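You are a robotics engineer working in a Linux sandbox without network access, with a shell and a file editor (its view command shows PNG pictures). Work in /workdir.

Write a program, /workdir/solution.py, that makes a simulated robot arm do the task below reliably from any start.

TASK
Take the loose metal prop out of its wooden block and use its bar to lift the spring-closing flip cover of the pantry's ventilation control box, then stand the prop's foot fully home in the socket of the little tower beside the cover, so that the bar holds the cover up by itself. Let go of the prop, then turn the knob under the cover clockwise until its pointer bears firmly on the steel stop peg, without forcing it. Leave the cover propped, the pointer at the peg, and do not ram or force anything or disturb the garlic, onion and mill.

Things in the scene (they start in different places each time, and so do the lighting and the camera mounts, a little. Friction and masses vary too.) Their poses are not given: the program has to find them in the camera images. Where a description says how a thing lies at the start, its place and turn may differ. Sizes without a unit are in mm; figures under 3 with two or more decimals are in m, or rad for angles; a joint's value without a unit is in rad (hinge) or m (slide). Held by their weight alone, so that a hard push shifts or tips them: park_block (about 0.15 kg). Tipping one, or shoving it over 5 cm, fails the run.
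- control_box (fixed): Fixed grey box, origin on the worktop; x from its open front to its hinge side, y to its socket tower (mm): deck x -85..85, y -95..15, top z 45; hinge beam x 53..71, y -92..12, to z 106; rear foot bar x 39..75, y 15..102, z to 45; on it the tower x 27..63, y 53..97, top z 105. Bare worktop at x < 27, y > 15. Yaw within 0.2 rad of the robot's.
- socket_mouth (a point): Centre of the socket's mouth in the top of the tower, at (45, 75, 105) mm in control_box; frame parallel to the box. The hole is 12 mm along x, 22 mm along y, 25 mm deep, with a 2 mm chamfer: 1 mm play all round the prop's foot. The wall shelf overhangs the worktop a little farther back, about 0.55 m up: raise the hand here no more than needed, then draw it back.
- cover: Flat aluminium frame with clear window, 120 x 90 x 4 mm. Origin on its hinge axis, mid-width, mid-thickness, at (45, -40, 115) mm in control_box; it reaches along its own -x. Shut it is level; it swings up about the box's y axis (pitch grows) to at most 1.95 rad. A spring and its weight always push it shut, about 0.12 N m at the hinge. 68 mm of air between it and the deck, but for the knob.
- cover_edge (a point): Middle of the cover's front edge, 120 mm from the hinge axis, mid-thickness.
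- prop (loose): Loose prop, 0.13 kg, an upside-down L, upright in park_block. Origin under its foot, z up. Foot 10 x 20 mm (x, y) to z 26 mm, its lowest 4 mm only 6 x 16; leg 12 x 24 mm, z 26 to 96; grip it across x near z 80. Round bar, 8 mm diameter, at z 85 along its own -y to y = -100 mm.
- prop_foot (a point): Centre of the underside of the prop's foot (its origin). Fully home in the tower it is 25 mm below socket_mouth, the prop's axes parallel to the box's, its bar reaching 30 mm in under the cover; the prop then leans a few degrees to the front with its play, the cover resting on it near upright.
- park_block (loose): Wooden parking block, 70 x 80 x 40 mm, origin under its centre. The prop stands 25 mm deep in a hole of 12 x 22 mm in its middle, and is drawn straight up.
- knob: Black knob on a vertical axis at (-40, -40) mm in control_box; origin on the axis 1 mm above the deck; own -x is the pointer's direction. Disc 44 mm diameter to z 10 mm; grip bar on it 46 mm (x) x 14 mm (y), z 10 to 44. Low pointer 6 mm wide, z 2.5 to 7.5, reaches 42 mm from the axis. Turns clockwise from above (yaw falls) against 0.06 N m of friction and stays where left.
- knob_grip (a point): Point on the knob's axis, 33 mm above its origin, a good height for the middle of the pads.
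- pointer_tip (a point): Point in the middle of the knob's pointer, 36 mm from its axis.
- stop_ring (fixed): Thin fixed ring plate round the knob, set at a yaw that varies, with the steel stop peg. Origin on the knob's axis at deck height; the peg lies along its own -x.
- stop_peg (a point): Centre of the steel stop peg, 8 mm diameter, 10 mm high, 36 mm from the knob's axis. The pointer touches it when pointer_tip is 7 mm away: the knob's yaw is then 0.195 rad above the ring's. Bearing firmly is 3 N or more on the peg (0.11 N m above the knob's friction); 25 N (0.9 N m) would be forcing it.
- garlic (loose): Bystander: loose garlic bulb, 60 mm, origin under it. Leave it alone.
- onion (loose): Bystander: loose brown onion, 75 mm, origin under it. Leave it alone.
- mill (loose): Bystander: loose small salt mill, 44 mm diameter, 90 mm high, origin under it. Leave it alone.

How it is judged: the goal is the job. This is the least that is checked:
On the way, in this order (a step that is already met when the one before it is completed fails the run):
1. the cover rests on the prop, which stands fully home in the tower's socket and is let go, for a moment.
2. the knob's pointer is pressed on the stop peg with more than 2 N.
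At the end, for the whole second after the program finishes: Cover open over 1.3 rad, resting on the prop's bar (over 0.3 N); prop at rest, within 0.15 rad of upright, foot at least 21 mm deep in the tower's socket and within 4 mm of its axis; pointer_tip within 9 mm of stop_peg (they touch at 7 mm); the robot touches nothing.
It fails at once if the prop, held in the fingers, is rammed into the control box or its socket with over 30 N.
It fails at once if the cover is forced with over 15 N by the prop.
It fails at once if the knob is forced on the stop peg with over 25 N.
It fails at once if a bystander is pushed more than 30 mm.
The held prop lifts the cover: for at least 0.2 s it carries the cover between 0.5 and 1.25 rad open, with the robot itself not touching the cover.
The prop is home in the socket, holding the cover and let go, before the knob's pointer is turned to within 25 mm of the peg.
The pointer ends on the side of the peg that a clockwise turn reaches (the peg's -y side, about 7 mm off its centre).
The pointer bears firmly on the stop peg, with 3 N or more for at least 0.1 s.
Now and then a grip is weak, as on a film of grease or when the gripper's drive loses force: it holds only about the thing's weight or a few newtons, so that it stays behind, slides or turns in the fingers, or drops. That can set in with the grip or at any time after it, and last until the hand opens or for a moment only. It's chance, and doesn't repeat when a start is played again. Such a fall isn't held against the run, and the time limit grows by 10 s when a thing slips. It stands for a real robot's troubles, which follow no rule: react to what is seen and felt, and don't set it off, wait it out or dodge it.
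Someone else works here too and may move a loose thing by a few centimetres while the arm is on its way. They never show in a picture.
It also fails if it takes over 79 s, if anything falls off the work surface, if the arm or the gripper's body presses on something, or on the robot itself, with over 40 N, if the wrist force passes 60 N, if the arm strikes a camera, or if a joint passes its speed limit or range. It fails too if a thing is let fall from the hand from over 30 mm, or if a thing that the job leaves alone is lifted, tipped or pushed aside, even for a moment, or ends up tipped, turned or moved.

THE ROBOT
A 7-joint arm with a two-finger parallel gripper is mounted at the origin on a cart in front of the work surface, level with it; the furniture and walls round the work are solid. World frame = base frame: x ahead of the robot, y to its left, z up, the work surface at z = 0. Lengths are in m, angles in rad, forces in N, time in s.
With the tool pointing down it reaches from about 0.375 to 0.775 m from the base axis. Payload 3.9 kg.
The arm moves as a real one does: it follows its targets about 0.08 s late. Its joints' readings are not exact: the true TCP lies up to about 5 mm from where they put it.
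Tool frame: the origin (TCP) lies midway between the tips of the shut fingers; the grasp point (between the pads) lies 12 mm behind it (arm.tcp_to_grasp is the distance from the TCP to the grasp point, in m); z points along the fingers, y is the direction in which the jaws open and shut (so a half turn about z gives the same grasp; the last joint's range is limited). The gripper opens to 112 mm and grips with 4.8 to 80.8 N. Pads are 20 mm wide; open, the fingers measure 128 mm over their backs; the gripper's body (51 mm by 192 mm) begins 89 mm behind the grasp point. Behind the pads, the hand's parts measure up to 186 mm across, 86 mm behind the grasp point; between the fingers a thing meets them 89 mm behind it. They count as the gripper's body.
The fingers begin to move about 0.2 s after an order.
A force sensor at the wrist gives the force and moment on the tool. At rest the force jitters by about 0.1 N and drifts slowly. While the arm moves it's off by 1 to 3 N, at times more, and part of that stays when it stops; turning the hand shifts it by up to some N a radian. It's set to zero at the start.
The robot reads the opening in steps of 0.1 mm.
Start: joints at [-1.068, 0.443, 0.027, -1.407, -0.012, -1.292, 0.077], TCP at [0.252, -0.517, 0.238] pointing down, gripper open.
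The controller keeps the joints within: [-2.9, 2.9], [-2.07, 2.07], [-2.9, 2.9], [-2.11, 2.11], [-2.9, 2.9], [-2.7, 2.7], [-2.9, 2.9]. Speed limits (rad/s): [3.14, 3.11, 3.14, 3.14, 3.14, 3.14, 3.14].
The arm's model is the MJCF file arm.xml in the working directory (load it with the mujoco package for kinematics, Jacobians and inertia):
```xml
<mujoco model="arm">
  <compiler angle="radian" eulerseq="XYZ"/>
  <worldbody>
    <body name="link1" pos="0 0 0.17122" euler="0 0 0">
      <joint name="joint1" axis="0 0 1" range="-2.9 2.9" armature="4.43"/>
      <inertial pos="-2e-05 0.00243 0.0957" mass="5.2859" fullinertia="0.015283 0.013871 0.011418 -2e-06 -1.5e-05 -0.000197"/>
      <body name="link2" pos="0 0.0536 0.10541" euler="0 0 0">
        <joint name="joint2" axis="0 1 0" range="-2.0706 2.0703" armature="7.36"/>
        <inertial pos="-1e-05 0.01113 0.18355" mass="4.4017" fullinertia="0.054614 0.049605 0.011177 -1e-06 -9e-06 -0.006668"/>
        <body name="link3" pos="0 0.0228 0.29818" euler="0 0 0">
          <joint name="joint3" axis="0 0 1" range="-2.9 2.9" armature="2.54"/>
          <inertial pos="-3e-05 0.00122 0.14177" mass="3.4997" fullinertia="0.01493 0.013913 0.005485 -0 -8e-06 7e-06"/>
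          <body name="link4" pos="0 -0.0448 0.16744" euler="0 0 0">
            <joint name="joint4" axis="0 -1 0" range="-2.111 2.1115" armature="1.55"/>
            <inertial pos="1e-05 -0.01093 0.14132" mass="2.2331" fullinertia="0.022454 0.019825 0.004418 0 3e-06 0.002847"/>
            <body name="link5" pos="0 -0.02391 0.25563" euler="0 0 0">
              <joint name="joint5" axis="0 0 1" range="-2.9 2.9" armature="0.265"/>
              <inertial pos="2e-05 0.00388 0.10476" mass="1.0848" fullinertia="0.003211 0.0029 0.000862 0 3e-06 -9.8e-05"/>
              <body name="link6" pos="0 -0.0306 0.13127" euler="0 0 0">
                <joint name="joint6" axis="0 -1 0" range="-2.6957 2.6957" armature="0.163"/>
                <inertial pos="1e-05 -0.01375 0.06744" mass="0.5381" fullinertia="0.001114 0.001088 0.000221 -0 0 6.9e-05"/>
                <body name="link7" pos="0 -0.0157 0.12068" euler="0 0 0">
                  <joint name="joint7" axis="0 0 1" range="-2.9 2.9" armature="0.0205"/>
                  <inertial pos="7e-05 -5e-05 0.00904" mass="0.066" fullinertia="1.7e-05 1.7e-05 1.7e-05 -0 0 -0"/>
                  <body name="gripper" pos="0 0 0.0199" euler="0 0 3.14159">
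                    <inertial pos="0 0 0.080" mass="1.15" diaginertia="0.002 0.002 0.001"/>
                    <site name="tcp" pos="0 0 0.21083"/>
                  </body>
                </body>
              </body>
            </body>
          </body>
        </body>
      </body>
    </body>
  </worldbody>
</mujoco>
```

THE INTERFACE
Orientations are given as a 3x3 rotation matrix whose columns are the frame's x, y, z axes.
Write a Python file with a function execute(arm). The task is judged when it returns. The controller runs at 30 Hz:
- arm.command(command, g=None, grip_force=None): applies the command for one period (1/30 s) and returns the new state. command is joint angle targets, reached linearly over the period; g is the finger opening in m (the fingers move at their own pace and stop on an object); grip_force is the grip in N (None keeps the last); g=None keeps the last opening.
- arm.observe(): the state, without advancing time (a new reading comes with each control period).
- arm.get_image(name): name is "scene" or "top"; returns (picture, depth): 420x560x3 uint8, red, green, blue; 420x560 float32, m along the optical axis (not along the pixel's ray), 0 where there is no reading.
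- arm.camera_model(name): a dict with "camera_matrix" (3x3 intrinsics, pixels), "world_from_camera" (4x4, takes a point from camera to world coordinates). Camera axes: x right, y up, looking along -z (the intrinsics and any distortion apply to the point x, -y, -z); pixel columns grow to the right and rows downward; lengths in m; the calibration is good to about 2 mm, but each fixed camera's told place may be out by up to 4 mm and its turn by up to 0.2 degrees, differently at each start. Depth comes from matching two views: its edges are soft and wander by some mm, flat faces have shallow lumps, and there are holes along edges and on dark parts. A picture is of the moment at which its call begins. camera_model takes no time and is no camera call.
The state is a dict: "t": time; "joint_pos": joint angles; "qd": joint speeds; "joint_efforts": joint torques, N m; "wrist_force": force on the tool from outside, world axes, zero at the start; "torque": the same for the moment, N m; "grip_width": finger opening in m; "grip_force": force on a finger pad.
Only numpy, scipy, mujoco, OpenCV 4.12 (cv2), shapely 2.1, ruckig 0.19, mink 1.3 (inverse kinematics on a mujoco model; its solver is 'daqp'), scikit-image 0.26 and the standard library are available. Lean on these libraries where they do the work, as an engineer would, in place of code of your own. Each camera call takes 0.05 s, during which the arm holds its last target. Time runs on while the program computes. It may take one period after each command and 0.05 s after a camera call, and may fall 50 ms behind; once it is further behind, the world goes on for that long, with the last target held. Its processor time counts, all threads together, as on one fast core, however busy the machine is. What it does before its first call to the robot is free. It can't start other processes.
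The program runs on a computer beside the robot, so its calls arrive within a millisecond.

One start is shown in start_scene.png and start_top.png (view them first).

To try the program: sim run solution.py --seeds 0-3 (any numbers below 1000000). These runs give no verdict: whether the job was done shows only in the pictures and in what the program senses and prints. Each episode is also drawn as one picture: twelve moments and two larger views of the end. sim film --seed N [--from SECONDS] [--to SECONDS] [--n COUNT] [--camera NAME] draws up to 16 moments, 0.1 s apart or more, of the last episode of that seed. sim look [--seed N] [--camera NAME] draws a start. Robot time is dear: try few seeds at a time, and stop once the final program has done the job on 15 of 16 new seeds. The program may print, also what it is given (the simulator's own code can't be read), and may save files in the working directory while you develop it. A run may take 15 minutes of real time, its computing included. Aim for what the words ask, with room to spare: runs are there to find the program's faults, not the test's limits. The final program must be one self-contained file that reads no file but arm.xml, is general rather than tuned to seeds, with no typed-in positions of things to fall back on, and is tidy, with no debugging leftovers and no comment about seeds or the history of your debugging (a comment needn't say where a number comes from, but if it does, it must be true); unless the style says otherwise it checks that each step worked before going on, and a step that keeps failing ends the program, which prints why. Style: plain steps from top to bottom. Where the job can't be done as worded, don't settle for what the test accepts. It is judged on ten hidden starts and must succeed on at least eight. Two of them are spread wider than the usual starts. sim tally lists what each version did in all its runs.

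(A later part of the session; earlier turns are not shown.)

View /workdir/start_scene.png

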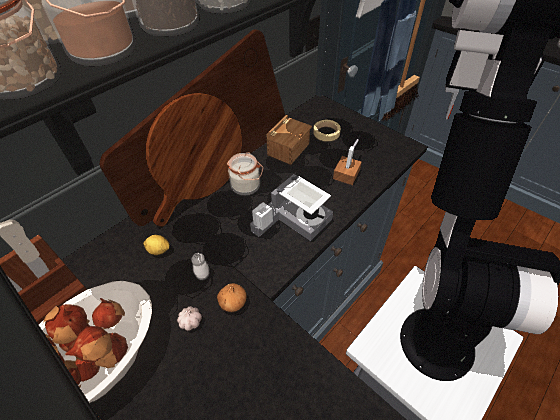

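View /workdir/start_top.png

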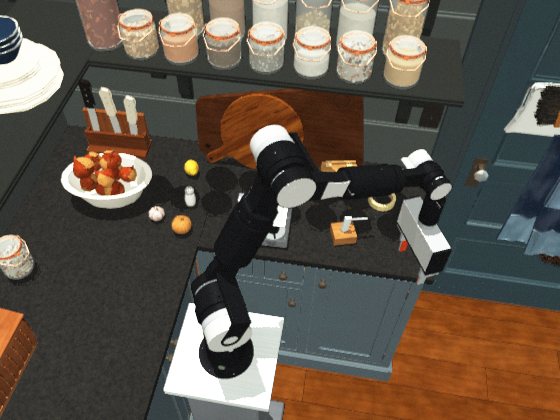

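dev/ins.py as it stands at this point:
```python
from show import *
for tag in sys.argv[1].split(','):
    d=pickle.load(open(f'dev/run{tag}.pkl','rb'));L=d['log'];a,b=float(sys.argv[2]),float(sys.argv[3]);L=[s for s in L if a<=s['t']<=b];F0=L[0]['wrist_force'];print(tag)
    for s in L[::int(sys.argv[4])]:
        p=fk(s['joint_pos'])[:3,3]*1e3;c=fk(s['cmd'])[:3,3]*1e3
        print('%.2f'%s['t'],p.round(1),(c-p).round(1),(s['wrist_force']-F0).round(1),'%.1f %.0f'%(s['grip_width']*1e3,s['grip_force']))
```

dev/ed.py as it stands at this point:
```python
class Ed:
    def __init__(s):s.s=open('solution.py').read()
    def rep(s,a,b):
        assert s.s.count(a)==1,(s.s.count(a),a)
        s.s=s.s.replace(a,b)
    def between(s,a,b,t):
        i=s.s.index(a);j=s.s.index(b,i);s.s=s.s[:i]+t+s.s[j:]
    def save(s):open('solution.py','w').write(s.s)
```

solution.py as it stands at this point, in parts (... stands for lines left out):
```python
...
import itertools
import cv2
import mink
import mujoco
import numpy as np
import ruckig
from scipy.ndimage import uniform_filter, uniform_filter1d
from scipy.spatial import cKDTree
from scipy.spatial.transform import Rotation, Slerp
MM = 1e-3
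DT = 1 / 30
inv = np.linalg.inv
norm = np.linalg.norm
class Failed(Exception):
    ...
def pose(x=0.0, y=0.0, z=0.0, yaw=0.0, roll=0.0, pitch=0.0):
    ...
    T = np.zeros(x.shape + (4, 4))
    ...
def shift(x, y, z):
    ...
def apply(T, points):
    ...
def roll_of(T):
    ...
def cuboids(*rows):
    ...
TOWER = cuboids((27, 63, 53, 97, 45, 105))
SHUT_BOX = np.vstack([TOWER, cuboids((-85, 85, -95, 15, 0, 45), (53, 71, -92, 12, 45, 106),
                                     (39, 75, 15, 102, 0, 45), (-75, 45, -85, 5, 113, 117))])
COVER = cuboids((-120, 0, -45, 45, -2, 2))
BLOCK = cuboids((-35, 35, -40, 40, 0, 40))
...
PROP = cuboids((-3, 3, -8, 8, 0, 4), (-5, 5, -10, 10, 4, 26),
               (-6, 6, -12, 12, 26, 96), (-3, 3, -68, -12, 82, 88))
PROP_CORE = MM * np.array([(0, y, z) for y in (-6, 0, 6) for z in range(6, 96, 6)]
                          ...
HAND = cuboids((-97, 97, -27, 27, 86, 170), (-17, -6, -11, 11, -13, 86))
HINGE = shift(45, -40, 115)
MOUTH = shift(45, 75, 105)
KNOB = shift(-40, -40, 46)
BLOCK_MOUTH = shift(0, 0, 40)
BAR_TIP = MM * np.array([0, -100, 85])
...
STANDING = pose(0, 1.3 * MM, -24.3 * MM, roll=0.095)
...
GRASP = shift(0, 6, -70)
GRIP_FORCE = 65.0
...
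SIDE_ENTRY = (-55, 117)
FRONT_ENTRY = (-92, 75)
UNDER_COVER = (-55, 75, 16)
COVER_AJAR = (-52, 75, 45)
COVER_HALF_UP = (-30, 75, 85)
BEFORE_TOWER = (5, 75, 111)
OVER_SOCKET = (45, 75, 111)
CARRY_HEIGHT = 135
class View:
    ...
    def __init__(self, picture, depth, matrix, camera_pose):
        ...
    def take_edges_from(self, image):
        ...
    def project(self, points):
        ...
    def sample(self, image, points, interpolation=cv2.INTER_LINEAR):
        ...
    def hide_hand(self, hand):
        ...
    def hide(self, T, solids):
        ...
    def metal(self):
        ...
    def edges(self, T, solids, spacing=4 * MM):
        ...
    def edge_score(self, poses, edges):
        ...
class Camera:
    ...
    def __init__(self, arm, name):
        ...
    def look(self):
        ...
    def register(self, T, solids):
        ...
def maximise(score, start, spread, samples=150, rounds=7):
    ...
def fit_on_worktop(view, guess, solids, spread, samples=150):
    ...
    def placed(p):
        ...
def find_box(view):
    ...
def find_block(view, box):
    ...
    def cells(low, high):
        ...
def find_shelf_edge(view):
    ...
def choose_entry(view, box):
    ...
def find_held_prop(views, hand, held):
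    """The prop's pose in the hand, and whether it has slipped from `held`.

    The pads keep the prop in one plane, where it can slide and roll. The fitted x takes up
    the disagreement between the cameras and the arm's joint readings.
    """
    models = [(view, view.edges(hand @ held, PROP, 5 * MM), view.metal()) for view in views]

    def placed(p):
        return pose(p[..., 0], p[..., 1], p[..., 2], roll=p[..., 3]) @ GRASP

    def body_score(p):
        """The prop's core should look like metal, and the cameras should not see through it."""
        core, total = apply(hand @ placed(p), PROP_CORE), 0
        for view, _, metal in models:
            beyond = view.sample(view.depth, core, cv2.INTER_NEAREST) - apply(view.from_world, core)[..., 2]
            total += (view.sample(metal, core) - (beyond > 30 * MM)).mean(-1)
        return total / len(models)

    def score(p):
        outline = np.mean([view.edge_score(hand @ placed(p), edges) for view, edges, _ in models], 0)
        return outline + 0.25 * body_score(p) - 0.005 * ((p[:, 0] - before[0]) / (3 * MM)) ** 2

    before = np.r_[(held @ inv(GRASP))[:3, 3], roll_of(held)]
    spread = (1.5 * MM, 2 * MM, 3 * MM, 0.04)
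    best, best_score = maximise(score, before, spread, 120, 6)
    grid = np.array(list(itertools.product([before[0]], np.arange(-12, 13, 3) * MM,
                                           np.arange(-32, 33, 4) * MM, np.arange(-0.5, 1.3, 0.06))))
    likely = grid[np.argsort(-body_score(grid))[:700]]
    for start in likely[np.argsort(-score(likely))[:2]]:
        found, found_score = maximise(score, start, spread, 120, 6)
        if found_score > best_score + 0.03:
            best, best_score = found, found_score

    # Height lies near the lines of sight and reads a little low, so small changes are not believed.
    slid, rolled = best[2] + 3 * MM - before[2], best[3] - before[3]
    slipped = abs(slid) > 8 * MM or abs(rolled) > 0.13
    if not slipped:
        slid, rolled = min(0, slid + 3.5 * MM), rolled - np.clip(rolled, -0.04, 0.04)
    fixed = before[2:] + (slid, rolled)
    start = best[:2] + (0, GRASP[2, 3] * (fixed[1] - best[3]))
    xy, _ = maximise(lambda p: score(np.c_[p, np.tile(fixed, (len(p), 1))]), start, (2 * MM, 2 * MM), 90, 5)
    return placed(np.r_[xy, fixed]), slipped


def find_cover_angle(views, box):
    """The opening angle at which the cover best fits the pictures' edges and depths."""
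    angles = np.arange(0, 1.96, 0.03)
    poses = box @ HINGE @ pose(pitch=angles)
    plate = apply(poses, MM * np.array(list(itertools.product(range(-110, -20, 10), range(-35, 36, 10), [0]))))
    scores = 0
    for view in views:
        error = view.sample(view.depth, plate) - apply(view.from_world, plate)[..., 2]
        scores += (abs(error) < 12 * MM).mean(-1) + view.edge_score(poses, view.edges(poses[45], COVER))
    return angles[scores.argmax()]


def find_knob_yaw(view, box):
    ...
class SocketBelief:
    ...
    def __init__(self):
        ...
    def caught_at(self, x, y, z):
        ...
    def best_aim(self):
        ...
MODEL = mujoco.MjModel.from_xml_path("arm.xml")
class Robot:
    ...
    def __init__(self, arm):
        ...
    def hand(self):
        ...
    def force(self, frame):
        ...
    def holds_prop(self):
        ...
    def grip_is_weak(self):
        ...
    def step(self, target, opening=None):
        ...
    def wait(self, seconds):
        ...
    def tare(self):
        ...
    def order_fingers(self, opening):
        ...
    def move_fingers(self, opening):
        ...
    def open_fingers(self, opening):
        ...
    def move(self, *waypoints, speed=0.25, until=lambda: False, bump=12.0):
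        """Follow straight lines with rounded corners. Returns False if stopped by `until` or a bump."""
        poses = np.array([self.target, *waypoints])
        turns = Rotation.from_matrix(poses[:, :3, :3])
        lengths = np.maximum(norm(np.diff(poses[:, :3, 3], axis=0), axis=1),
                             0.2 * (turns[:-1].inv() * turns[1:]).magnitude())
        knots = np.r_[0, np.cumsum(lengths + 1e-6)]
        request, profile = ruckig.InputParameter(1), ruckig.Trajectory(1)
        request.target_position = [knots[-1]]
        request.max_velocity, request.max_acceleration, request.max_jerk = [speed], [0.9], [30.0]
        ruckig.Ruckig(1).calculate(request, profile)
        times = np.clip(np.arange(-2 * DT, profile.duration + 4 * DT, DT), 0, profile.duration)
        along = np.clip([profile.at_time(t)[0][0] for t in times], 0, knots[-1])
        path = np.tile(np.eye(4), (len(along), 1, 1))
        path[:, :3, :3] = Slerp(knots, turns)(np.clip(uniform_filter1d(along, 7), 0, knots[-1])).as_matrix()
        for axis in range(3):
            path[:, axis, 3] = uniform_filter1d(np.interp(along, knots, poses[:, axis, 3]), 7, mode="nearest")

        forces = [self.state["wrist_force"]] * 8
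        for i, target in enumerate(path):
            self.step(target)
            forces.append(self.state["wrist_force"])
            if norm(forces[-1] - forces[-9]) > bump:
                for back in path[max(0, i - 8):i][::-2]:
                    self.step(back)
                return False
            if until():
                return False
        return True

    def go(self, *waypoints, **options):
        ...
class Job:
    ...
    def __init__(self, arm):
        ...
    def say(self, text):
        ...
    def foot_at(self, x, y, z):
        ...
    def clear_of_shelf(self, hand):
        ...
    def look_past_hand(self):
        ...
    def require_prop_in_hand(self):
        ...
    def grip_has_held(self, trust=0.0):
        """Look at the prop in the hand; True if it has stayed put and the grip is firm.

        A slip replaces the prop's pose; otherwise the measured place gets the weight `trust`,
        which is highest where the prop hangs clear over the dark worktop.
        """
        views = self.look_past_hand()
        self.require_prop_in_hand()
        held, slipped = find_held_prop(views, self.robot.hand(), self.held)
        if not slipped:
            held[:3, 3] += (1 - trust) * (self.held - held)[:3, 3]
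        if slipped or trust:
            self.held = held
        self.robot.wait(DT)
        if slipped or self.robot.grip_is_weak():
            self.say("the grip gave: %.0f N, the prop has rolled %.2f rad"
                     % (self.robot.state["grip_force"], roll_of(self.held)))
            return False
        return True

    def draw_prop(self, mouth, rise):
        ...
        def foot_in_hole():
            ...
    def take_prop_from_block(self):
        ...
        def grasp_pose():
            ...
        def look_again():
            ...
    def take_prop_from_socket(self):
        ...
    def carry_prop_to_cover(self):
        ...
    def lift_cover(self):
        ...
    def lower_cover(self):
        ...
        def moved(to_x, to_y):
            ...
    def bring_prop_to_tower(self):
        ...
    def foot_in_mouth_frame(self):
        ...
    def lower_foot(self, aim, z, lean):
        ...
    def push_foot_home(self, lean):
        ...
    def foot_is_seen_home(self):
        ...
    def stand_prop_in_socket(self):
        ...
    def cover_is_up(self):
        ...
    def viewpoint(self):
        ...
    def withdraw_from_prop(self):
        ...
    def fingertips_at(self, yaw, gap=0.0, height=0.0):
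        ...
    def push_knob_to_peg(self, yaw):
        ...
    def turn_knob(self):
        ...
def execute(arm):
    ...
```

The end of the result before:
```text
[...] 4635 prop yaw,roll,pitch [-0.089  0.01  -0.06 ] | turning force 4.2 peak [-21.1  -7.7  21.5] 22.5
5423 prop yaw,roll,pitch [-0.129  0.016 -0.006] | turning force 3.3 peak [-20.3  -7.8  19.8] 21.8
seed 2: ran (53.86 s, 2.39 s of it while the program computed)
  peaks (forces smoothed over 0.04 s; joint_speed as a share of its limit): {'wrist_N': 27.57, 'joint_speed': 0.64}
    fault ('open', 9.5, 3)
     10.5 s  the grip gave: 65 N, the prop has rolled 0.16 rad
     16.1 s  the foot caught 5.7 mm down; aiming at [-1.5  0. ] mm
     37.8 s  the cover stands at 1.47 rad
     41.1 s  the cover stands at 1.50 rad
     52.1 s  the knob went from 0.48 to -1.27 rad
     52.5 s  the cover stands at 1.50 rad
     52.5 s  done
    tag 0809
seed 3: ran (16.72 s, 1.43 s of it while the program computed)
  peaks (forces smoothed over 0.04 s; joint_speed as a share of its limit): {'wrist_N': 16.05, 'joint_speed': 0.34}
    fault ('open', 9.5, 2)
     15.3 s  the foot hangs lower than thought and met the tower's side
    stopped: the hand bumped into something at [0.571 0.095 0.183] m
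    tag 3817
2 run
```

```bash
cd /workdir; python dev/ins.py 3817 14.8 16 1; sed -i 's/^    slipped = abs(slid)/    print("raw",best*[1e3,1e3,1e3,1],round(best_score,2),end="  ") #DBG\n&/' solution.py; python dev/hp.py 3817; sed -i '/#DBG/d' solution.py
```

```text
3817
14.82 [561.5  96.2 173. ] [ 2.7  0.  -0.1] [0. 0. 0.] 11.6 65
14.85 [562.2  96.4 173.1] [ 3.3 -0.1 -0.2] [-0.2 -0.1  0.2] 11.6 65
14.88 [563.4  96.5 173.3] [ 3.7 -0.2 -0.4] [-0.3  0.5  0.3] 11.6 65
14.92 [564.9  96.6 173.3] [ 3.9 -0.3 -0.4] [-0.1  0.1 -0.2] 11.6 65
14.95 [566.5  96.6 173.4] [ 3.9 -0.3 -0.4] [0.2 0.6 0.2] 11.6 65
14.98 [568.3  96.6 173.3] [ 3.8 -0.3 -0.4] [0.3 0.5 0.2] 11.6 65
15.02 [570.1  96.6 173.2] [ 3.7 -0.3 -0.3] [-0.  0. -0.] 11.6 65
15.05 [571.8  96.6 173.1] [ 3.6 -0.2 -0.2] [-0.1 -0.1  0.1] 11.6 65
15.08 [573.5  96.6 172.9] [ 3.6 -0.2 -0. ] [0.1 0.1 0.3] 11.6 65
15.12 [575.2  96.6 172.8] [ 3.6 -0.1  0.1] [0.7 0.5 1.2] 11.6 65
15.15 [576.6  96.5 172.8] [ 3.8 -0.1  0.1] [0.6 1.1 6.5] 11.6 65
15.18 [578.5  96.6 173. ] [ 0.3 -0.1 -0.1] [0.6 0.8 4.8] 11.6 65
15.22 [579.8  96.6 173. ] [-4.3 -0.2 -0.1] [1.5 0.6 9.4] 11.6 65
15.25 [579.6  96.6 172.9] [-7.5 -0.3 -0. ] [ 1.9  1.1 14. ] 11.6 65
15.28 [578.9  96.4 172.8] [-10.2  -0.1   0.1] [ 5.3  1.5 20. ] 11.6 65
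15.32 [577.6  96.2 172.8] [-8.9  0.1  0.1] [ 5.   2.  17.3] 11.6 65
15.35 [575.1  95.6 172.7] [-6.5  0.7  0.3] [2.6 1.5 9.1] 11.6 65
15.38 [572.3  94.9 172.2] [-4.2  1.4  1. ] [-0.1  0.8 -0.3] 11.6 65
15.42 [570.6  94.5 171.4] [-2.   1.8  1.6] [-0.1  0.8 -0.5] 11.6 65
raw [ 4.361 -1.781 -0.721  0.024] 0.28  3817 6.3 [  3.445   5.829 -70.   ] 0.0 False 0.27
raw [  2.811  -1.869 -10.822   0.068] 0.4  3817 10.1 [  0.63    7.925 -74.127] 0.028 False 0.27
raw [ 1.339 -1.251 -9.326  0.066] 0.37  3817 12.1 [ -0.371   8.918 -72.644] 0.026 False 0.26
raw [ 2.847 -1.675 -6.58   0.077] 0.28  3817 14.1 [ -2.634  10.886 -69.813] 0.037 False 0.27
```

```bash
cd /workdir; python - <<'E'
import sys;sys.path.insert(0,'dev')
from ed import Ed
e=Ed()
e.rep("    # Height lies near the lines of sight and reads a little low, so small changes are not believed.\n","    # The fitted height reads about 4 mm low. Short of a clear slip, the prop is taken never to\n    # rise in the fingers, and a roll within the fit's noise is not believed.\n")
e.rep("best[2] + 3 * MM - before[2]","best[2] + 4 * MM - before[2]")
e.rep("abs(slid) > 8 * MM","abs(slid) > 10 * MM")
e.rep("min(0, slid + 3.5 * MM)","min(0, slid)")
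e.rep("held[:3, 3] += (1 - trust) * (self.held - held)[:3, 3]","held[:2, 3] += (1 - trust) * (self.held - held)[:2, 3]")
e.rep("                    self.step(back)\n","                    self.step(back)\n                self.wait(0.3)\n")
e.save()
E
sim run dev/wrap.py --seeds 3 | grep -v 'printed\|drawn'; sed -n '/^# -* steps/,$p' solution.py; awk 'length>112' solution.py
```

```text
seed 3: ran (45.79 s, 1.71 s of it while the program computed)
  peaks (forces smoothed over 0.04 s; joint_speed as a share of its limit): {'wrist_N': 29.06, 'joint_speed': 0.61}
    fault ('open', 9.5, 2)
     17.1 s  the foot caught -2.2 mm down; aiming at [-3.5  0. ] mm
     19.8 s  the foot caught 2.0 mm down; aiming at [-3.5 -1.5] mm
     22.0 s  the foot caught 1.9 mm down; aiming at [-1.  -2.5] mm
     24.0 s  the foot caught -2.1 mm down; aiming at [-5.  0.] mm
     30.2 s  the cover stands at 1.47 rad
     33.5 s  the cover stands at 1.50 rad
     44.1 s  the knob went from 0.32 to -1.22 rad
     44.4 s  the cover stands at 1.50 rad
     44.4 s  done
    tag 3817
1 run
# ---------------------------------------------------------------- steps

class Job:
    """The steps of the task and what they share."""

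    def __init__(self, arm):
        self.robot = Robot(arm)
        self.scene, self.top = Camera(arm, "scene"), Camera(arm, "top")
        view = self.scene.look()
        self.box = find_box(view)
        self.block = find_block(view, self.box)
        self.top.register(self.block, BLOCK)
        self.shelf_edge = find_shelf_edge(view)
        self.entry = choose_entry(view, self.box)
        self.held = GRASP

    def say(self, text):
        print("%5.1f s  %s" % (self.robot.state["t"], text))

    def foot_at(self, x, y, z):
        """The hand's pose that puts the held prop upright at a place in the box's frame, in mm."""
        return self.box @ shift(x, y, z) @ inv(self.held)

    def clear_of_shelf(self, hand):
        """The pose drawn back far enough for the wrist to rise in front of the shelf."""
        return pose(x=min(0, self.shelf_edge - 0.095 - hand[0, 3])) @ hand

    def look_past_hand(self):
        self.robot.wait(0.2)
        views = [self.scene.look(), self.top.look()]
        self.robot.wait(DT)
        for view in views:
            view.hide_hand(self.robot.hand())
        return views

    def require_prop_in_hand(self):
        if not self.robot.holds_prop():
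            raise Failed("the prop fell out of the fingers")

    def grip_has_held(self, trust=0.0):
        """Look at the prop in the hand; True if it has stayed put and the grip is firm.

        A slip replaces the prop's pose; otherwise the measured place gets the weight `trust`,
        which is highest where the prop hangs clear over the dark worktop.
        """
        views = self.look_past_hand()
        self.require_prop_in_hand()
        held, slipped = find_held_prop(views, self.robot.hand(), self.held)
        if not slipped:
            held[:2, 3] += (1 - trust) * (self.held - held)[:2, 3]
        if slipped or trust:
            self.held = held
        self.robot.wait(DT)
        if slipped or self.robot.grip_is_weak():
            self.say("the grip gave: %.0f N, the prop has rolled %.2f rad"
                     % (self.robot.state["grip_force"], roll_of(self.held)))
            return False
        return True

    def draw_prop(self, mouth, rise):
        """Grip the prop, which stands between the open fingers, and draw it out of its hole.

        If the grip gives while the foot is still in the hole, let go again and return False.
        """
        robot, grasp = self.robot, self.robot.target

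        def foot_in_hole():
            return (robot.hand() @ self.held)[2, 3] < mouth[2, 3] - 3 * MM

        robot.move_fingers(0)
        robot.wait(0.1)
        if not robot.grip_is_weak():
            drawn = robot.move(pose(z=rise) @ grasp, speed=0.07, bump=20,
                               until=lambda: robot.grip_is_weak() and foot_in_hole())
            if drawn and robot.holds_prop():
                held, slipped = find_held_prop(self.look_past_hand(), robot.hand(), self.held)
                if not slipped or (robot.hand() @ held)[2, 3] > mouth[2, 3]:
                    return True
            robot.move(grasp, speed=0.04, bump=8, until=lambda: not robot.holds_prop())
        self.say("the grip does not hold (%.0f N); letting go to grip again" % robot.state["grip_force"])
        robot.open_fingers(60 * MM)
        return False

    def take_prop_from_block(self):
        robot = self.robot

        def grasp_pose():
            return self.block @ BLOCK_MOUTH @ STANDING @ inv(GRASP)

        def look_again():
            """Someone may shift loose things at any time. Returns how far the block has moved."""
            robot.wait(0.15)
            view = self.scene.look()
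            self.entry = choose_entry(view, self.box)
            before, self.block = self.block, find_block(view, self.box)
            return norm(self.block[:3, 3] - before[:3, 3])

        robot.order_fingers(90 * MM)
        robot.go(shift(0, 0, 60) @ grasp_pose(), speed=0.35)
        for _ in range(5):
            if look_again() > 8 * MM:
                self.say("the block has moved")
                robot.go(shift(0, 0, 60) @ grasp_pose())
            arrived = robot.move(grasp_pose(), speed=0.1)
            if not arrived or look_again() > 4 * MM:
                robot.go(shift(0, 0, 55) @ robot.target)
            elif self.draw_prop(self.block @ BLOCK_MOUTH, 45 * MM):
                return
        raise Failed("could not take the prop out of its block")

    def take_prop_from_socket(self):
        self.held = pose(x=self.held[0, 3]) @ GRASP
        for _ in range(3):
            self.robot.go(self.box @ MOUTH @ STANDING @ inv(self.held), speed=0.15)
            if self.draw_prop(self.box @ MOUTH, 32 * MM):
                return
        raise Failed("could not take the prop out of the socket")

    def carry_prop_to_cover(self):
        """Carry the prop over the box and lower it until its bar is level with the gap under the cover."""
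        x, y, _ = apply(inv(self.box), (self.robot.target @ self.held)[:3, 3]) / MM
        self.robot.go(self.clear_of_shelf(self.foot_at(x, y, CARRY_HEIGHT)),
                      self.clear_of_shelf(self.foot_at(*self.entry, CARRY_HEIGHT)),
                      self.foot_at(*self.entry, 100))
        self.require_prop_in_hand()
        self.robot.move(self.foot_at(*self.entry, 35), speed=0.12, until=self.robot.grip_is_weak)
        self.top.register(self.box, SHUT_BOX)

    def lift_cover(self):
        """Slide the bar under the cover and raise it. If the grip gives, shut it again and return False."""
        robot = self.robot
        ajar = [(*self.entry, UNDER_COVER[2]), UNDER_COVER, COVER_AJAR]
        for stage, trust in ((ajar, 0.4), ([COVER_HALF_UP, BEFORE_TOWER], 0.0)):
            arrived = robot.move(*(self.foot_at(*p) for p in stage), speed=0.09, until=robot.grip_is_weak)
            if not (self.grip_has_held(trust) and arrived):
                self.say("shutting the cover again to take a new grip")
                self.lower_cover()
                return False
        return True

    def lower_cover(self):
        """Lower the bar until the cover is shut and draw it out, without turning the hand."""
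        hand = self.robot.target
        tip = apply(inv(self.box) @ hand @ self.held, BAR_TIP) / MM
        x, y, _ = apply(inv(self.box) @ hand, GRASP[:3, 3]) / MM

        def moved(to_x, to_y):
            return pose(*self.box[:3, :3] @ (MM * np.array([to_x - x, to_y - y, min(0, 104 - tip[2])]))) @ hand

        self.robot.go(moved(min(x, UNDER_COVER[0]), y), moved(*self.entry), speed=0.08)
        self.grip_has_held(trust=0.75)

    def bring_prop_to_tower(self):
        """With the cover shut, take the slipped prop up to the tower, turned upright again."""
        for _ in range(2):
            self.robot.go(self.foot_at(*self.entry, BEFORE_TOWER[2]), speed=0.12)
            self.grip_has_held(trust=0.75)
            if abs(roll_of(inv(self.box) @ self.robot.target @ self.held)) < 0.15:
                break

    def foot_in_mouth_frame(self):
        return (inv(self.box @ MOUTH) @ self.robot.hand() @ self.held)[:3, 3]

    def lower_foot(self, aim, z, lean):
        """Lower the foot under a light force, giving way sideways. True if it was stopped by a contact."""
        robot, mouth = self.robot, self.box @ MOUTH
        aim, free_force, stalled = np.array(aim), 0.0, 0.0
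        for _ in range(round(7 / DT)):
            force, depth = robot.force(mouth), -self.foot_in_mouth_frame()[2]
            pressure, inside = force[2] - free_force, depth > 12 * MM
            if pressure < 1:
                free_force += 0.1 * pressure
            stalled = stalled + DT if pressure > (5 if inside else 2) else 0
            if stalled > 0.25 or norm(force) > 16:
                return True
            if depth > 33 * MM or not robot.holds_prop():
                break
            aim += DT * MM * np.clip(force[:2] - np.clip(force[:2], -2, 2), -4, 4)
            speed = 16 if 9 * MM < depth < 19 * MM else 8
            z -= DT * MM * speed * max(1 - pressure / (9 if inside else 6), 0)
            foot = pose(*aim, z, roll=lean * np.clip(1 - depth / (8 * MM), 0, 1))
            robot.step(mouth @ foot @ inv(self.held))
        return False

    def push_foot_home(self, lean):
        """Feel the foot into the socket. True if a firm grip has felt the bottom.

        A caught foot is lifted and lowered afresh, not dragged: the joints stick unevenly when
        they reverse, which under load would jam it. The sideways swing frees them.
        """
        robot, belief, aim, above = self.robot, SocketBelief(), np.zeros(2), 6 * MM
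        robot.tare()
        for _ in range(10):
            stopped = self.lower_foot(aim, above, lean)
            x, y, z = self.foot_in_mouth_frame()
            if not stopped or z < -12 * MM:
                return stopped and z < -19 * MM and not robot.grip_is_weak()
            belief.caught_at(x / MM, y / MM, z / MM)
            aim = belief.best_aim()
            self.say("the foot caught %.1f mm down; aiming at %s mm" % (-z / MM, aim / MM))
            above = z + 8 * MM
            hop = [(x, y, above), (aim[0], aim[1] - 9 * MM, above), (*aim, above)]
            robot.move(*(self.box @ MOUTH @ pose(*p, roll=lean) @ inv(self.held) for p in hop),
                       speed=0.05, bump=np.inf)
        return False

    def foot_is_seen_home(self):
        """Judge by eye whether the foot is down in the socket, as a weak grip cannot feel it."""
        views = self.look_past_hand()
        self.require_prop_in_hand()
        for view in views:
            view.hide(self.box, TOWER)
        held, slipped = find_held_prop(views, self.robot.hand(), self.held)
        if slipped:
            self.held = held
        foot = self.foot_in_mouth_frame()
        return foot[2] < -17 * MM and norm(foot[:2]) < 10 * MM

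    def stand_prop_in_socket(self):
        """Stand the prop fully home in the tower's socket and let go of it."""
        robot = self.robot
        for _ in range(3):
            lean = roll_of(inv(self.box) @ robot.target @ self.held)
            before, over = (self.box @ shift(*p) @ pose(roll=lean) @ inv(self.held)
                            for p in (BEFORE_TOWER, OVER_SOCKET))
            robot.go(before, speed=0.1)
            if robot.move(over, speed=0.05, bump=6):
                felt_home = self.push_foot_home(lean)
                robot.move(robot.hand(), speed=0.05, bump=np.inf)
                if felt_home or self.foot_is_seen_home():
                    self.held = pose(x=-self.foot_in_mouth_frame()[0]) @ self.held
                    robot.open_fingers(50 * MM)
                    return
                self.say("the foot did not go into the socket")
                z = self.foot_in_mouth_frame()[2]
                robot.move(pose(z=max(6 * MM, 6 * MM - z)) @ robot.target, speed=0.04, bump=np.inf)
                self.held = pose(z=-max(0, z)) @ self.held
            else:
                self.say("the foot hangs lower than thought and met the tower's side")
                self.held = shift(0, 0, -4) @ self.held
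            robot.go(self.foot_at(*BEFORE_TOWER), speed=0.08)
            self.grip_has_held()
        raise Failed("could not stand the prop in the socket")

    def cover_is_up(self):
        angle = find_cover_angle(self.look_past_hand(), self.box)
        self.say("the cover stands at %.2f rad" % angle)
        return angle > 1.3

    def viewpoint(self):
        """Where the hand leaves the cameras a free view of the box."""
        return self.clear_of_shelf(self.box @ shift(-50, -140, 185) @ pose(yaw=1.8))

    def withdraw_from_prop(self):
        """Leave the prop sideways, since the shelf leaves no room to rise."""
        place = apply(inv(self.box), self.robot.target[:3, 3])
        self.robot.go(self.box @ pose(*place) @ shift(0, 45, 5), speed=0.12)
        self.robot.order_fingers(0)
        self.robot.go(self.clear_of_shelf(self.box @ shift(-60, 115, 185)), self.viewpoint(), speed=0.3)

    def fingertips_at(self, yaw, gap=0.0, height=0.0):
        """The hand's pose with one edge of the shut fingers `gap` behind the knob's grip bar at `yaw`.

        Gripping the bar would swing the gripper's long body into the open cover before the
        pointer reached the peg; pushing it round lets the hand turn less than the knob does.
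        """
        box = pose(*-self.held[0, 3] * self.box[:3, 0]) @ self.box
        edge = apply(KNOB @ pose(yaw=yaw), (-17 * MM, -7 * MM - gap, 39 * MM + height))
        return box @ pose(*edge, yaw=np.pi / 2 + 0.5 + 0.45 * yaw) @ shift(-8, 10, 0)

    def push_knob_to_peg(self, yaw):
        """Push the grip bar round until it stops, and bear on it. Returns the yaw it stopped at, or None."""
        robot, gap, firm = self.robot, 12 * MM, 0.0
        robot.go(self.fingertips_at(yaw, gap, 0.1), self.fingertips_at(yaw, gap, 0.02))
        robot.go(self.fingertips_at(yaw, gap), speed=0.04, bump=6)
        robot.tare()
        for _ in range(round(12 / DT)):
            force = robot.force(self.box @ pose(yaw=yaw))
            push = -force[1]
            firm += DT * (push > 19)
            if firm > 0.4 or norm(force) > 38 or yaw < -2.4:
                break
            if push > 11:
                gap -= DT * MM * 0.6 * (23 - push)
            elif gap > 0:
                gap -= DT * 15 * MM
            else:
                yaw -= DT * 0.45
            robot.step(self.fingertips_at(yaw, gap))
        away = self.box @ pose(yaw=yaw)
        backed_off = pose(*-7 * MM * away[:3, 1]) @ robot.hand()
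        robot.move(backed_off, speed=0.04, bump=np.inf)
        robot.wait(0.15)
        robot.go(pose(z=0.1) @ backed_off, self.viewpoint())
        return yaw if firm > 0.4 else None

    def turn_knob(self):
        """Push the knob until the peg stops it, and see that the pointer is where the push ended."""
        yaw = find_knob_yaw(self.scene.look(), self.box)
        for _ in range(3):
            stopped = self.push_knob_to_peg(yaw)
            self.robot.wait(0.2)
            before, yaw = yaw, find_knob_yaw(self.scene.look(), self.box)
            self.say("the knob went from %.2f to %.2f rad" % (before, yaw))
            if stopped is not None and abs(yaw - stopped) < 0.7:
                return
        raise Failed("the pointer did not come to bear on the peg")


def execute(arm):
    try:
        job = Job(arm)
        job.take_prop_from_block()

        for tries_left in (2, 1, 0):
            job.carry_prop_to_cover()
            lifted = job.grip_has_held(trust=0.75) and job.lift_cover()
            if not lifted:
                # The socket then serves as a stand in which to take a new grip.
                job.bring_prop_to_tower()
            job.stand_prop_in_socket()
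            if lifted and job.cover_is_up():
                break
            if not tries_left:
                raise Failed("the grip kept giving before the cover was up")
            job.take_prop_from_socket()

        job.withdraw_from_prop()
        if not job.cover_is_up():
            raise Failed("the prop does not hold the cover up")

        job.turn_knob()
        if not job.cover_is_up():
            raise Failed("the cover came down while the knob was turned")
        job.say("done")
    except Failed as reason:
        print("stopped:", reason)
```

```bash
cd /workdir; python - <<'E'
import sys;sys.path.insert(0,'dev')
from ed import Ed
e=Ed()
e.rep("def push_knob_to_peg(self, yaw):","def push_knob_to_peg(self, yaw, gap):")
e.rep("robot, gap, firm = self.robot, 12 * MM, 0.0","robot, firm = self.robot, 0.0")
e.rep('''        robot.go(self.fingertips_at(yaw, gap), speed=0.04, bump=6)
''','''        if not robot.move(self.fingertips_at(yaw, gap), speed=0.04, bump=6):
            robot.go(self.fingertips_at(yaw, gap, 0.1), self.viewpoint())
            return None
''')
e.rep('''        robot.go(pose(z=0.1) @ backed_off, self.viewpoint())
''','''        robot.move(pose(z=0.03) @ backed_off, speed=0.12, bump=np.inf)
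        robot.go(pose(z=0.1) @ backed_off, self.viewpoint())
''')
e.rep('''        for _ in range(3):
            stopped = self.push_knob_to_peg(yaw)''','''        for gap in (12 * MM, 16 * MM, 20 * MM):
            stopped = self.push_knob_to_peg(yaw, gap)''')
e.rep('''        scores += (abs(error) < 12 * MM).mean(-1) + view.edge_score(poses, view.edges(poses[45], COVER))''','''        edges = view.edges(box @ HINGE @ pose(pitch=1.35), COVER)
        scores += (abs(error) < 12 * MM).mean(-1) + view.edge_score(poses, edges)''')
e.rep('"""Carry the prop over the box and lower it until its bar is level with the gap under the cover."""','"""Carry the prop over the box and lower it beside the cover, where both cameras see it."""')
e.save()
E
sim run solution.py --seeds 100-107 | grep -v 'printed'
```

```text
seed 100: ran (37.03 s, 1.68 s of it while the program computed)
  peaks (forces smoothed over 0.04 s; joint_speed as a share of its limit): {'wrist_N': 23.84, 'joint_speed': 0.62}
     21.9 s  the cover stands at 1.47 rad
     25.1 s  the cover stands at 1.47 rad
     35.3 s  the knob went from 0.33 to -0.92 rad
     35.7 s  the cover stands at 1.47 rad
     35.7 s  done
seed 101: ran (36.52 s, 1.73 s of it while the program computed)
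  peaks (forces smoothed over 0.04 s; joint_speed as a share of its limit): {'wrist_N': 29.36, 'joint_speed': 0.63}
     21.1 s  the cover stands at 1.44 rad
     24.4 s  the cover stands at 1.47 rad
     34.8 s  the knob went from 0.20 to -1.19 rad
     35.2 s  the cover stands at 1.47 rad
     35.2 s  done
seed 102: ran (37.21 s, 1.62 s of it while the program computed)
  peaks (forces smoothed over 0.04 s; joint_speed as a share of its limit): {'wrist_N': 25.72, 'joint_speed': 0.62}
     21.9 s  the cover stands at 1.44 rad
     25.2 s  the cover stands at 1.47 rad
     35.5 s  the knob went from 0.15 to -1.07 rad
     35.9 s  the cover stands at 1.47 rad
     35.9 s  done
seed 103: ran (38.0 s, 1.68 s of it while the program computed)
  peaks (forces smoothed over 0.04 s; joint_speed as a share of its limit): {'wrist_N': 26.21, 'joint_speed': 0.62}
     21.6 s  the cover stands at 1.44 rad
     24.9 s  the cover stands at 1.47 rad
     36.3 s  the knob went from 0.31 to -1.06 rad
     36.7 s  the cover stands at 1.50 rad
     36.7 s  done
seed 104: ran (37.86 s, 1.64 s of it while the program computed)
  peaks (forces smoothed over 0.04 s; joint_speed as a share of its limit): {'wrist_N': 30.78, 'joint_speed': 0.63}
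     22.2 s  the cover stands at 1.50 rad
     25.5 s  the cover stands at 1.47 rad
     36.2 s  the knob went from 0.33 to -1.11 rad
     36.6 s  the cover stands at 1.50 rad
     36.6 s  done
seed 105: ran (37.64 s, 1.72 s of it while the program computed)
  peaks (forces smoothed over 0.04 s; joint_speed as a share of its limit): {'wrist_N': 23.74, 'joint_speed': 0.62}
     21.7 s  the cover stands at 1.47 rad
     25.0 s  the cover stands at 1.50 rad
     36.0 s  the knob went from 0.35 to -1.09 rad
     36.3 s  the cover stands at 1.50 rad
     36.3 s  done
seed 106: ran (37.88 s, 1.63 s of it while the program computed)
  peaks (forces smoothed over 0.04 s; joint_speed as a share of its limit): {'wrist_N': 26.39, 'joint_speed': 0.61}
     21.6 s  the cover stands at 1.50 rad
     24.9 s  the cover stands at 1.50 rad
     36.2 s  the knob went from 0.39 to -1.23 rad
     36.6 s  the cover stands at 1.47 rad
     36.6 s  done
seed 107: ran (37.19 s, 1.64 s of it while the program computed)
  peaks (forces smoothed over 0.04 s; joint_speed as a share of its limit): {'wrist_N': 23.28, 'joint_speed': 0.63}
     21.6 s  the cover stands at 1.44 rad
     24.9 s  the cover stands at 1.47 rad
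     35.5 s  the knob went from 0.51 to -0.94 rad
     35.9 s  the cover stands at 1.47 rad
     35.9 s  done
seed 100 drawn, picture: /workdir/pics/film_59_100.png
seed 101 drawn, picture: /workdir/pics/film_59_101.png
seed 102 drawn, picture: /workdir/pics/film_59_102.png
seed 103 drawn, picture: /workdir/pics/film_59_103.png
seed 104 drawn, picture: /workdir/pics/film_59_104.png
seed 105 drawn, picture: /workdir/pics/film_59_105.png
seed 106 drawn, picture: /workdir/pics/film_59_106.png
seed 107 drawn, picture: /workdir/pics/film_59_107.png
8 run
```

```bash
cd /workdir; sim run solution.py --seeds 108-115 | grep -v 'printed\|drawn\|cover stands at 1.[45]'; python - <<'E'
import cv2,glob,numpy as np
A=[]
for s in range(100,116):
    im=cv2.imread(sorted(glob.glob(f'pics/film_*_{s}.png'))[-1]);c=cv2.resize(im[820:1010,745:985],None,fx=2,fy=2,interpolation=cv2.INTER_CUBIC)
    c=(255*(c/255)**.7).astype('u1');cv2.putText(c,str(s),(5,22),0,.8,(0,255,255),2);A.append(c)
cv2.imwrite('dev/a.png',np.vstack([np.hstack(A[i:i+4]) for i in range(0,16,4)]))
E
```

View /workdir/dev/a.png

```text
seed 108: ran (38.03 s, 1.64 s of it while the program computed)
  peaks (forces smoothed over 0.04 s; joint_speed as a share of its limit): {'wrist_N': 22.09, 'joint_speed': 0.62}
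     36.3 s  the knob went from 0.42 to -0.95 rad
     36.7 s  done
seed 109: ran (37.34 s, 1.59 s of it while the program computed)
  peaks (forces smoothed over 0.04 s; joint_speed as a share of its limit): {'wrist_N': 21.93, 'joint_speed': 0.63}
     35.7 s  the knob went from 0.37 to -1.10 rad
     36.0 s  done
seed 110: ran (37.68 s, 1.7 s of it while the program computed)
  peaks (forces smoothed over 0.04 s; joint_speed as a share of its limit): {'wrist_N': 29.19, 'joint_speed': 0.62}
     36.0 s  the knob went from 0.52 to -1.02 rad
     36.4 s  done
seed 111: ran (38.16 s, 1.61 s of it while the program computed)
  peaks (forces smoothed over 0.04 s; joint_speed as a share of its limit): {'wrist_N': 25.01, 'joint_speed': 0.63}
     36.5 s  the knob went from 0.44 to -0.95 rad
     36.9 s  done
seed 112: ran (37.88 s, 1.6 s of it while the program computed)
  peaks (forces smoothed over 0.04 s; joint_speed as a share of its limit): {'wrist_N': 32.64, 'joint_speed': 0.62}
     36.2 s  the knob went from 0.42 to -1.17 rad
     36.6 s  done
seed 113: ran (38.3 s, 1.55 s of it while the program computed)
  peaks (forces smoothed over 0.04 s; joint_speed as a share of its limit): {'wrist_N': 25.93, 'joint_speed': 0.64}
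     36.6 s  the knob went from 0.59 to -1.24 rad
     37.0 s  done
seed 114: ran (42.1 s, 1.65 s of it while the program computed)
  peaks (forces smoothed over 0.04 s; joint_speed as a share of its limit): {'wrist_N': 23.46, 'joint_speed': 0.64}
     17.8 s  the foot caught 5.1 mm down; aiming at [ 0.  -1.5] mm
     20.0 s  the foot caught 4.9 mm down; aiming at [-1.5  0. ] mm
     40.4 s  the knob went from 0.26 to -1.11 rad
     40.8 s  done
seed 115: ran (37.65 s, 1.6 s of it while the program computed)
  peaks (forces smoothed over 0.04 s; joint_speed as a share of its limit): {'wrist_N': 21.84, 'joint_speed': 0.63}
     36.0 s  the knob went from 0.50 to -1.14 rad
     36.4 s  done
8 run
```

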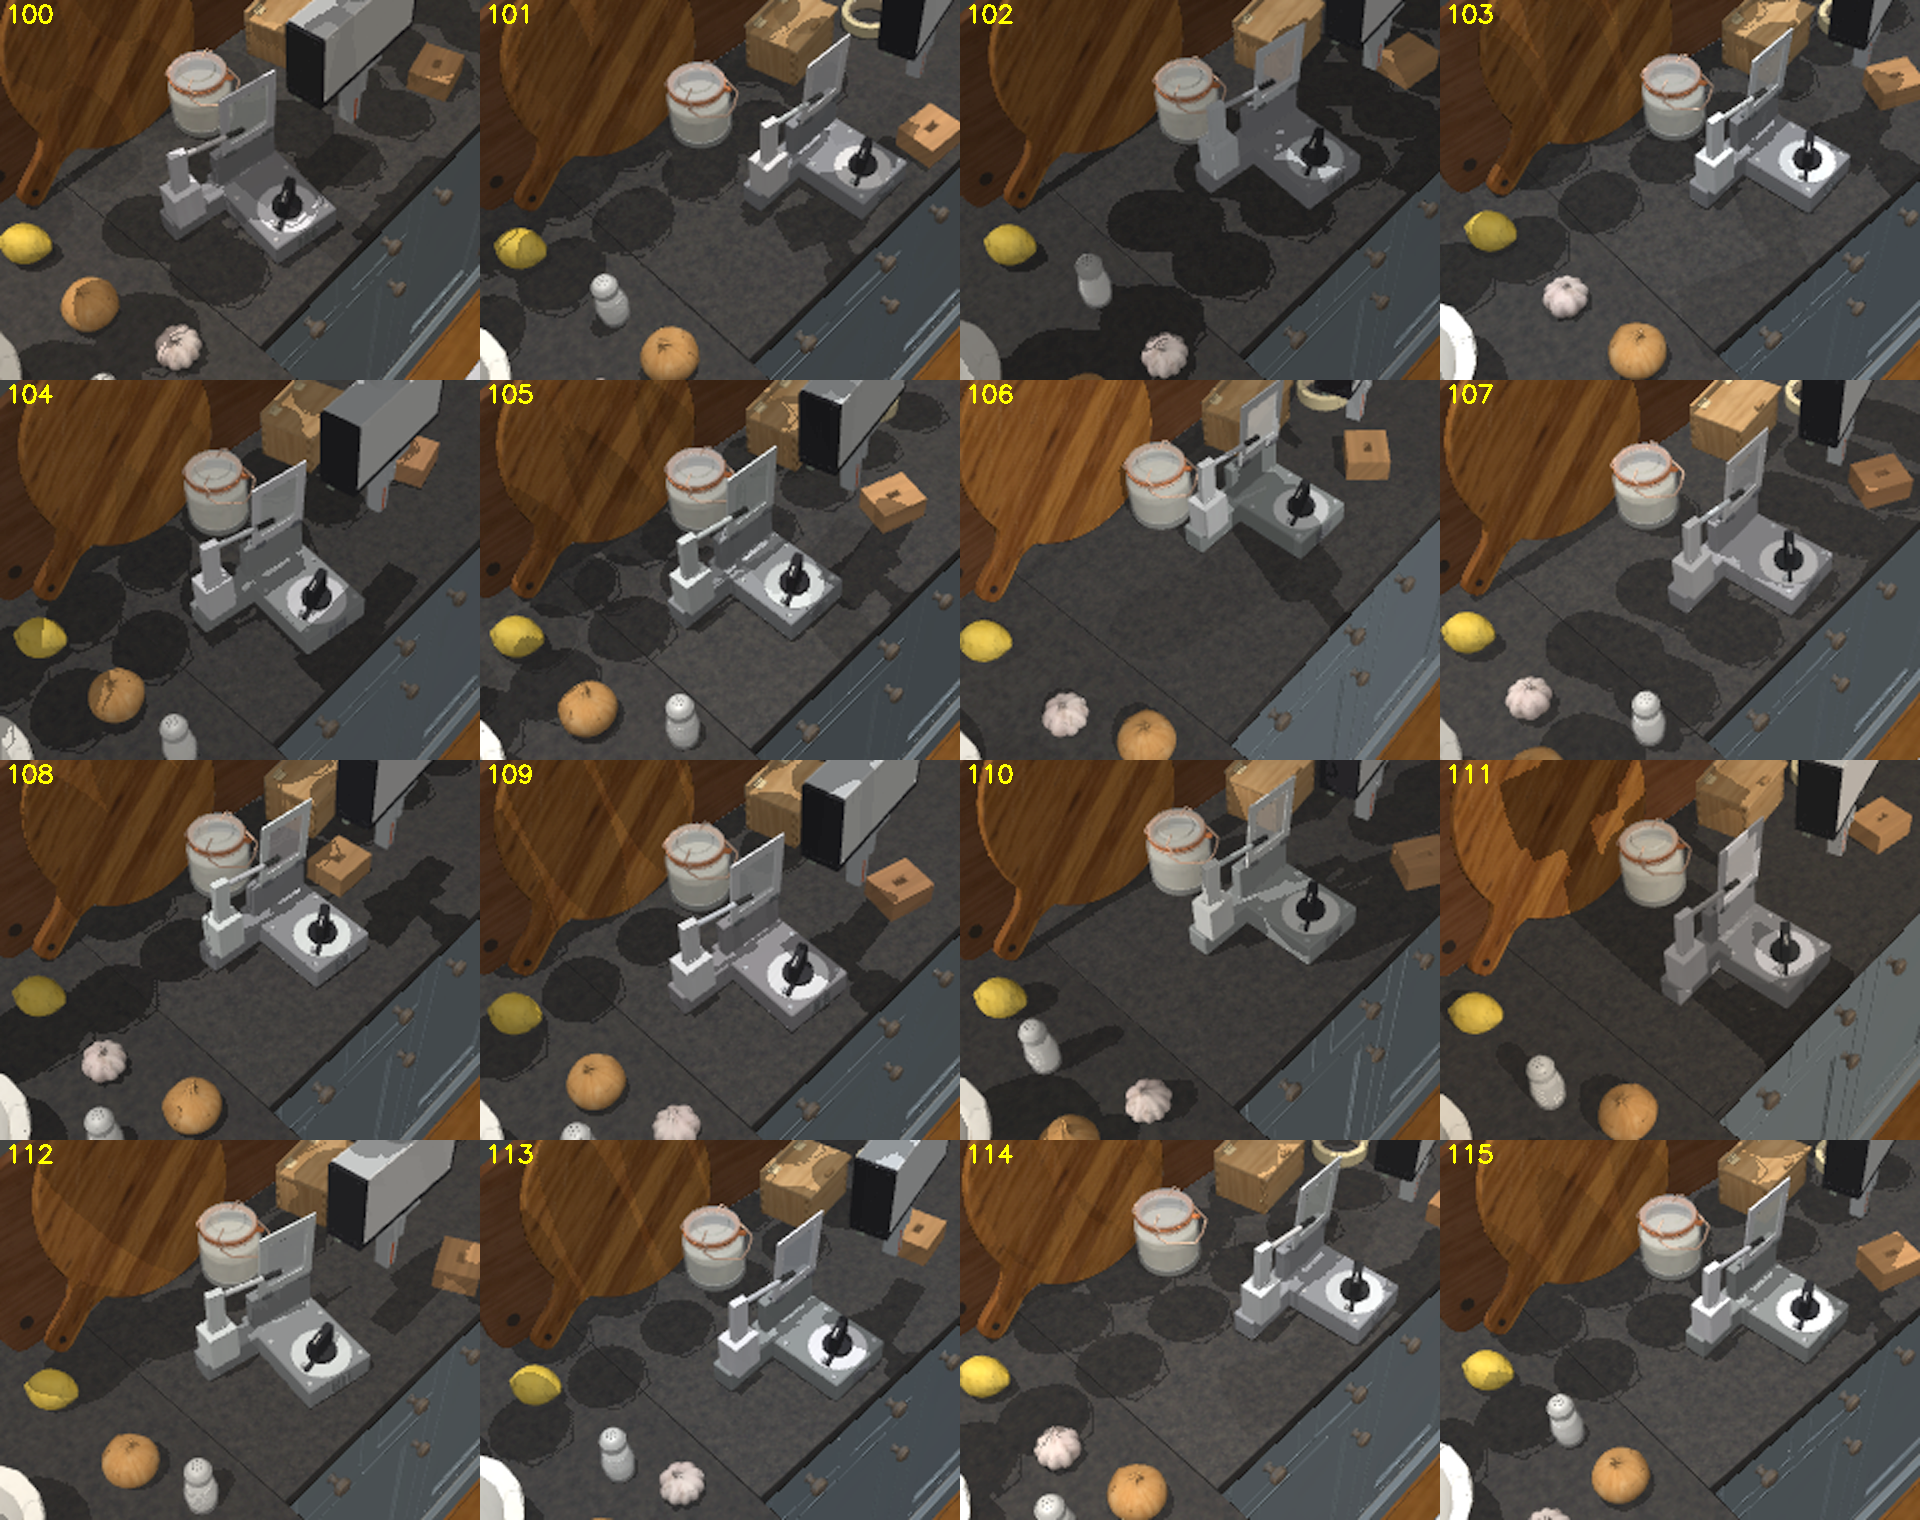

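```bash
cd /workdir; grep -n -i 'dbg\|seed\|open(' solution.py; wc -l solution.py; sim tally | tail -30
```

```text
845 solution.py
version 1, dev/cap.py: 8 runs, on seeds 0-7; peak wrist force 0 N, highest fall 0 mm, largest shift of a thing to be left alone 0 mm
version 2, dev/wrap.py: 18 runs, on seeds 0-8; peak wrist force 32 N, highest fall 0 mm, largest shift of a thing to be left alone 10 mm
version 3, dev/wrap.py: 4 runs, on seeds 1-4; peak wrist force 62 N, highest fall 0 mm, largest shift of a thing to be left alone 17 mm
version 4, dev/wrap.py: 12 runs, on seeds 10-21; peak wrist force 32 N, highest fall 1 mm, largest shift of a thing to be left alone 15 mm
version 5, dev/wrap.py: 9 runs, on seeds 1-5,18,21; peak wrist force 33 N, highest fall 6 mm, largest shift of a thing to be left alone 4 mm
version 6, solution.py as it stands: 16 runs, on seeds 100-115; peak wrist force 33 N, highest fall 0 mm, largest shift of a thing to be left alone 5 mm
```

```bash
cd /workdir && wc -l solution.py && python -m py_compile solution.py && echo compiles; sim tally
```

```text
845 solution.py
compiles
version 1, dev/cap.py: 8 runs, on seeds 0-7; peak wrist force 0 N, highest fall 0 mm, largest shift of a thing to be left alone 0 mm
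version 2, dev/wrap.py: 18 runs, on seeds 0-8; peak wrist force 32 N, highest fall 0 mm, largest shift of a thing to be left alone 10 mm
version 3, dev/wrap.py: 4 runs, on seeds 1-4; peak wrist force 62 N, highest fall 0 mm, largest shift of a thing to be left alone 17 mm
version 4, dev/wrap.py: 12 runs, on seeds 10-21; peak wrist force 32 N, highest fall 1 mm, largest shift of a thing to be left alone 15 mm
version 5, dev/wrap.py: 9 runs, on seeds 1-5,18,21; peak wrist force 33 N, highest fall 6 mm, largest shift of a thing to be left alone 4 mm
version 6, solution.py as it stands: 16 runs, on seeds 100-115; peak wrist force 33 N, highest fall 0 mm, largest shift of a thing to be left alone 5 mm
```

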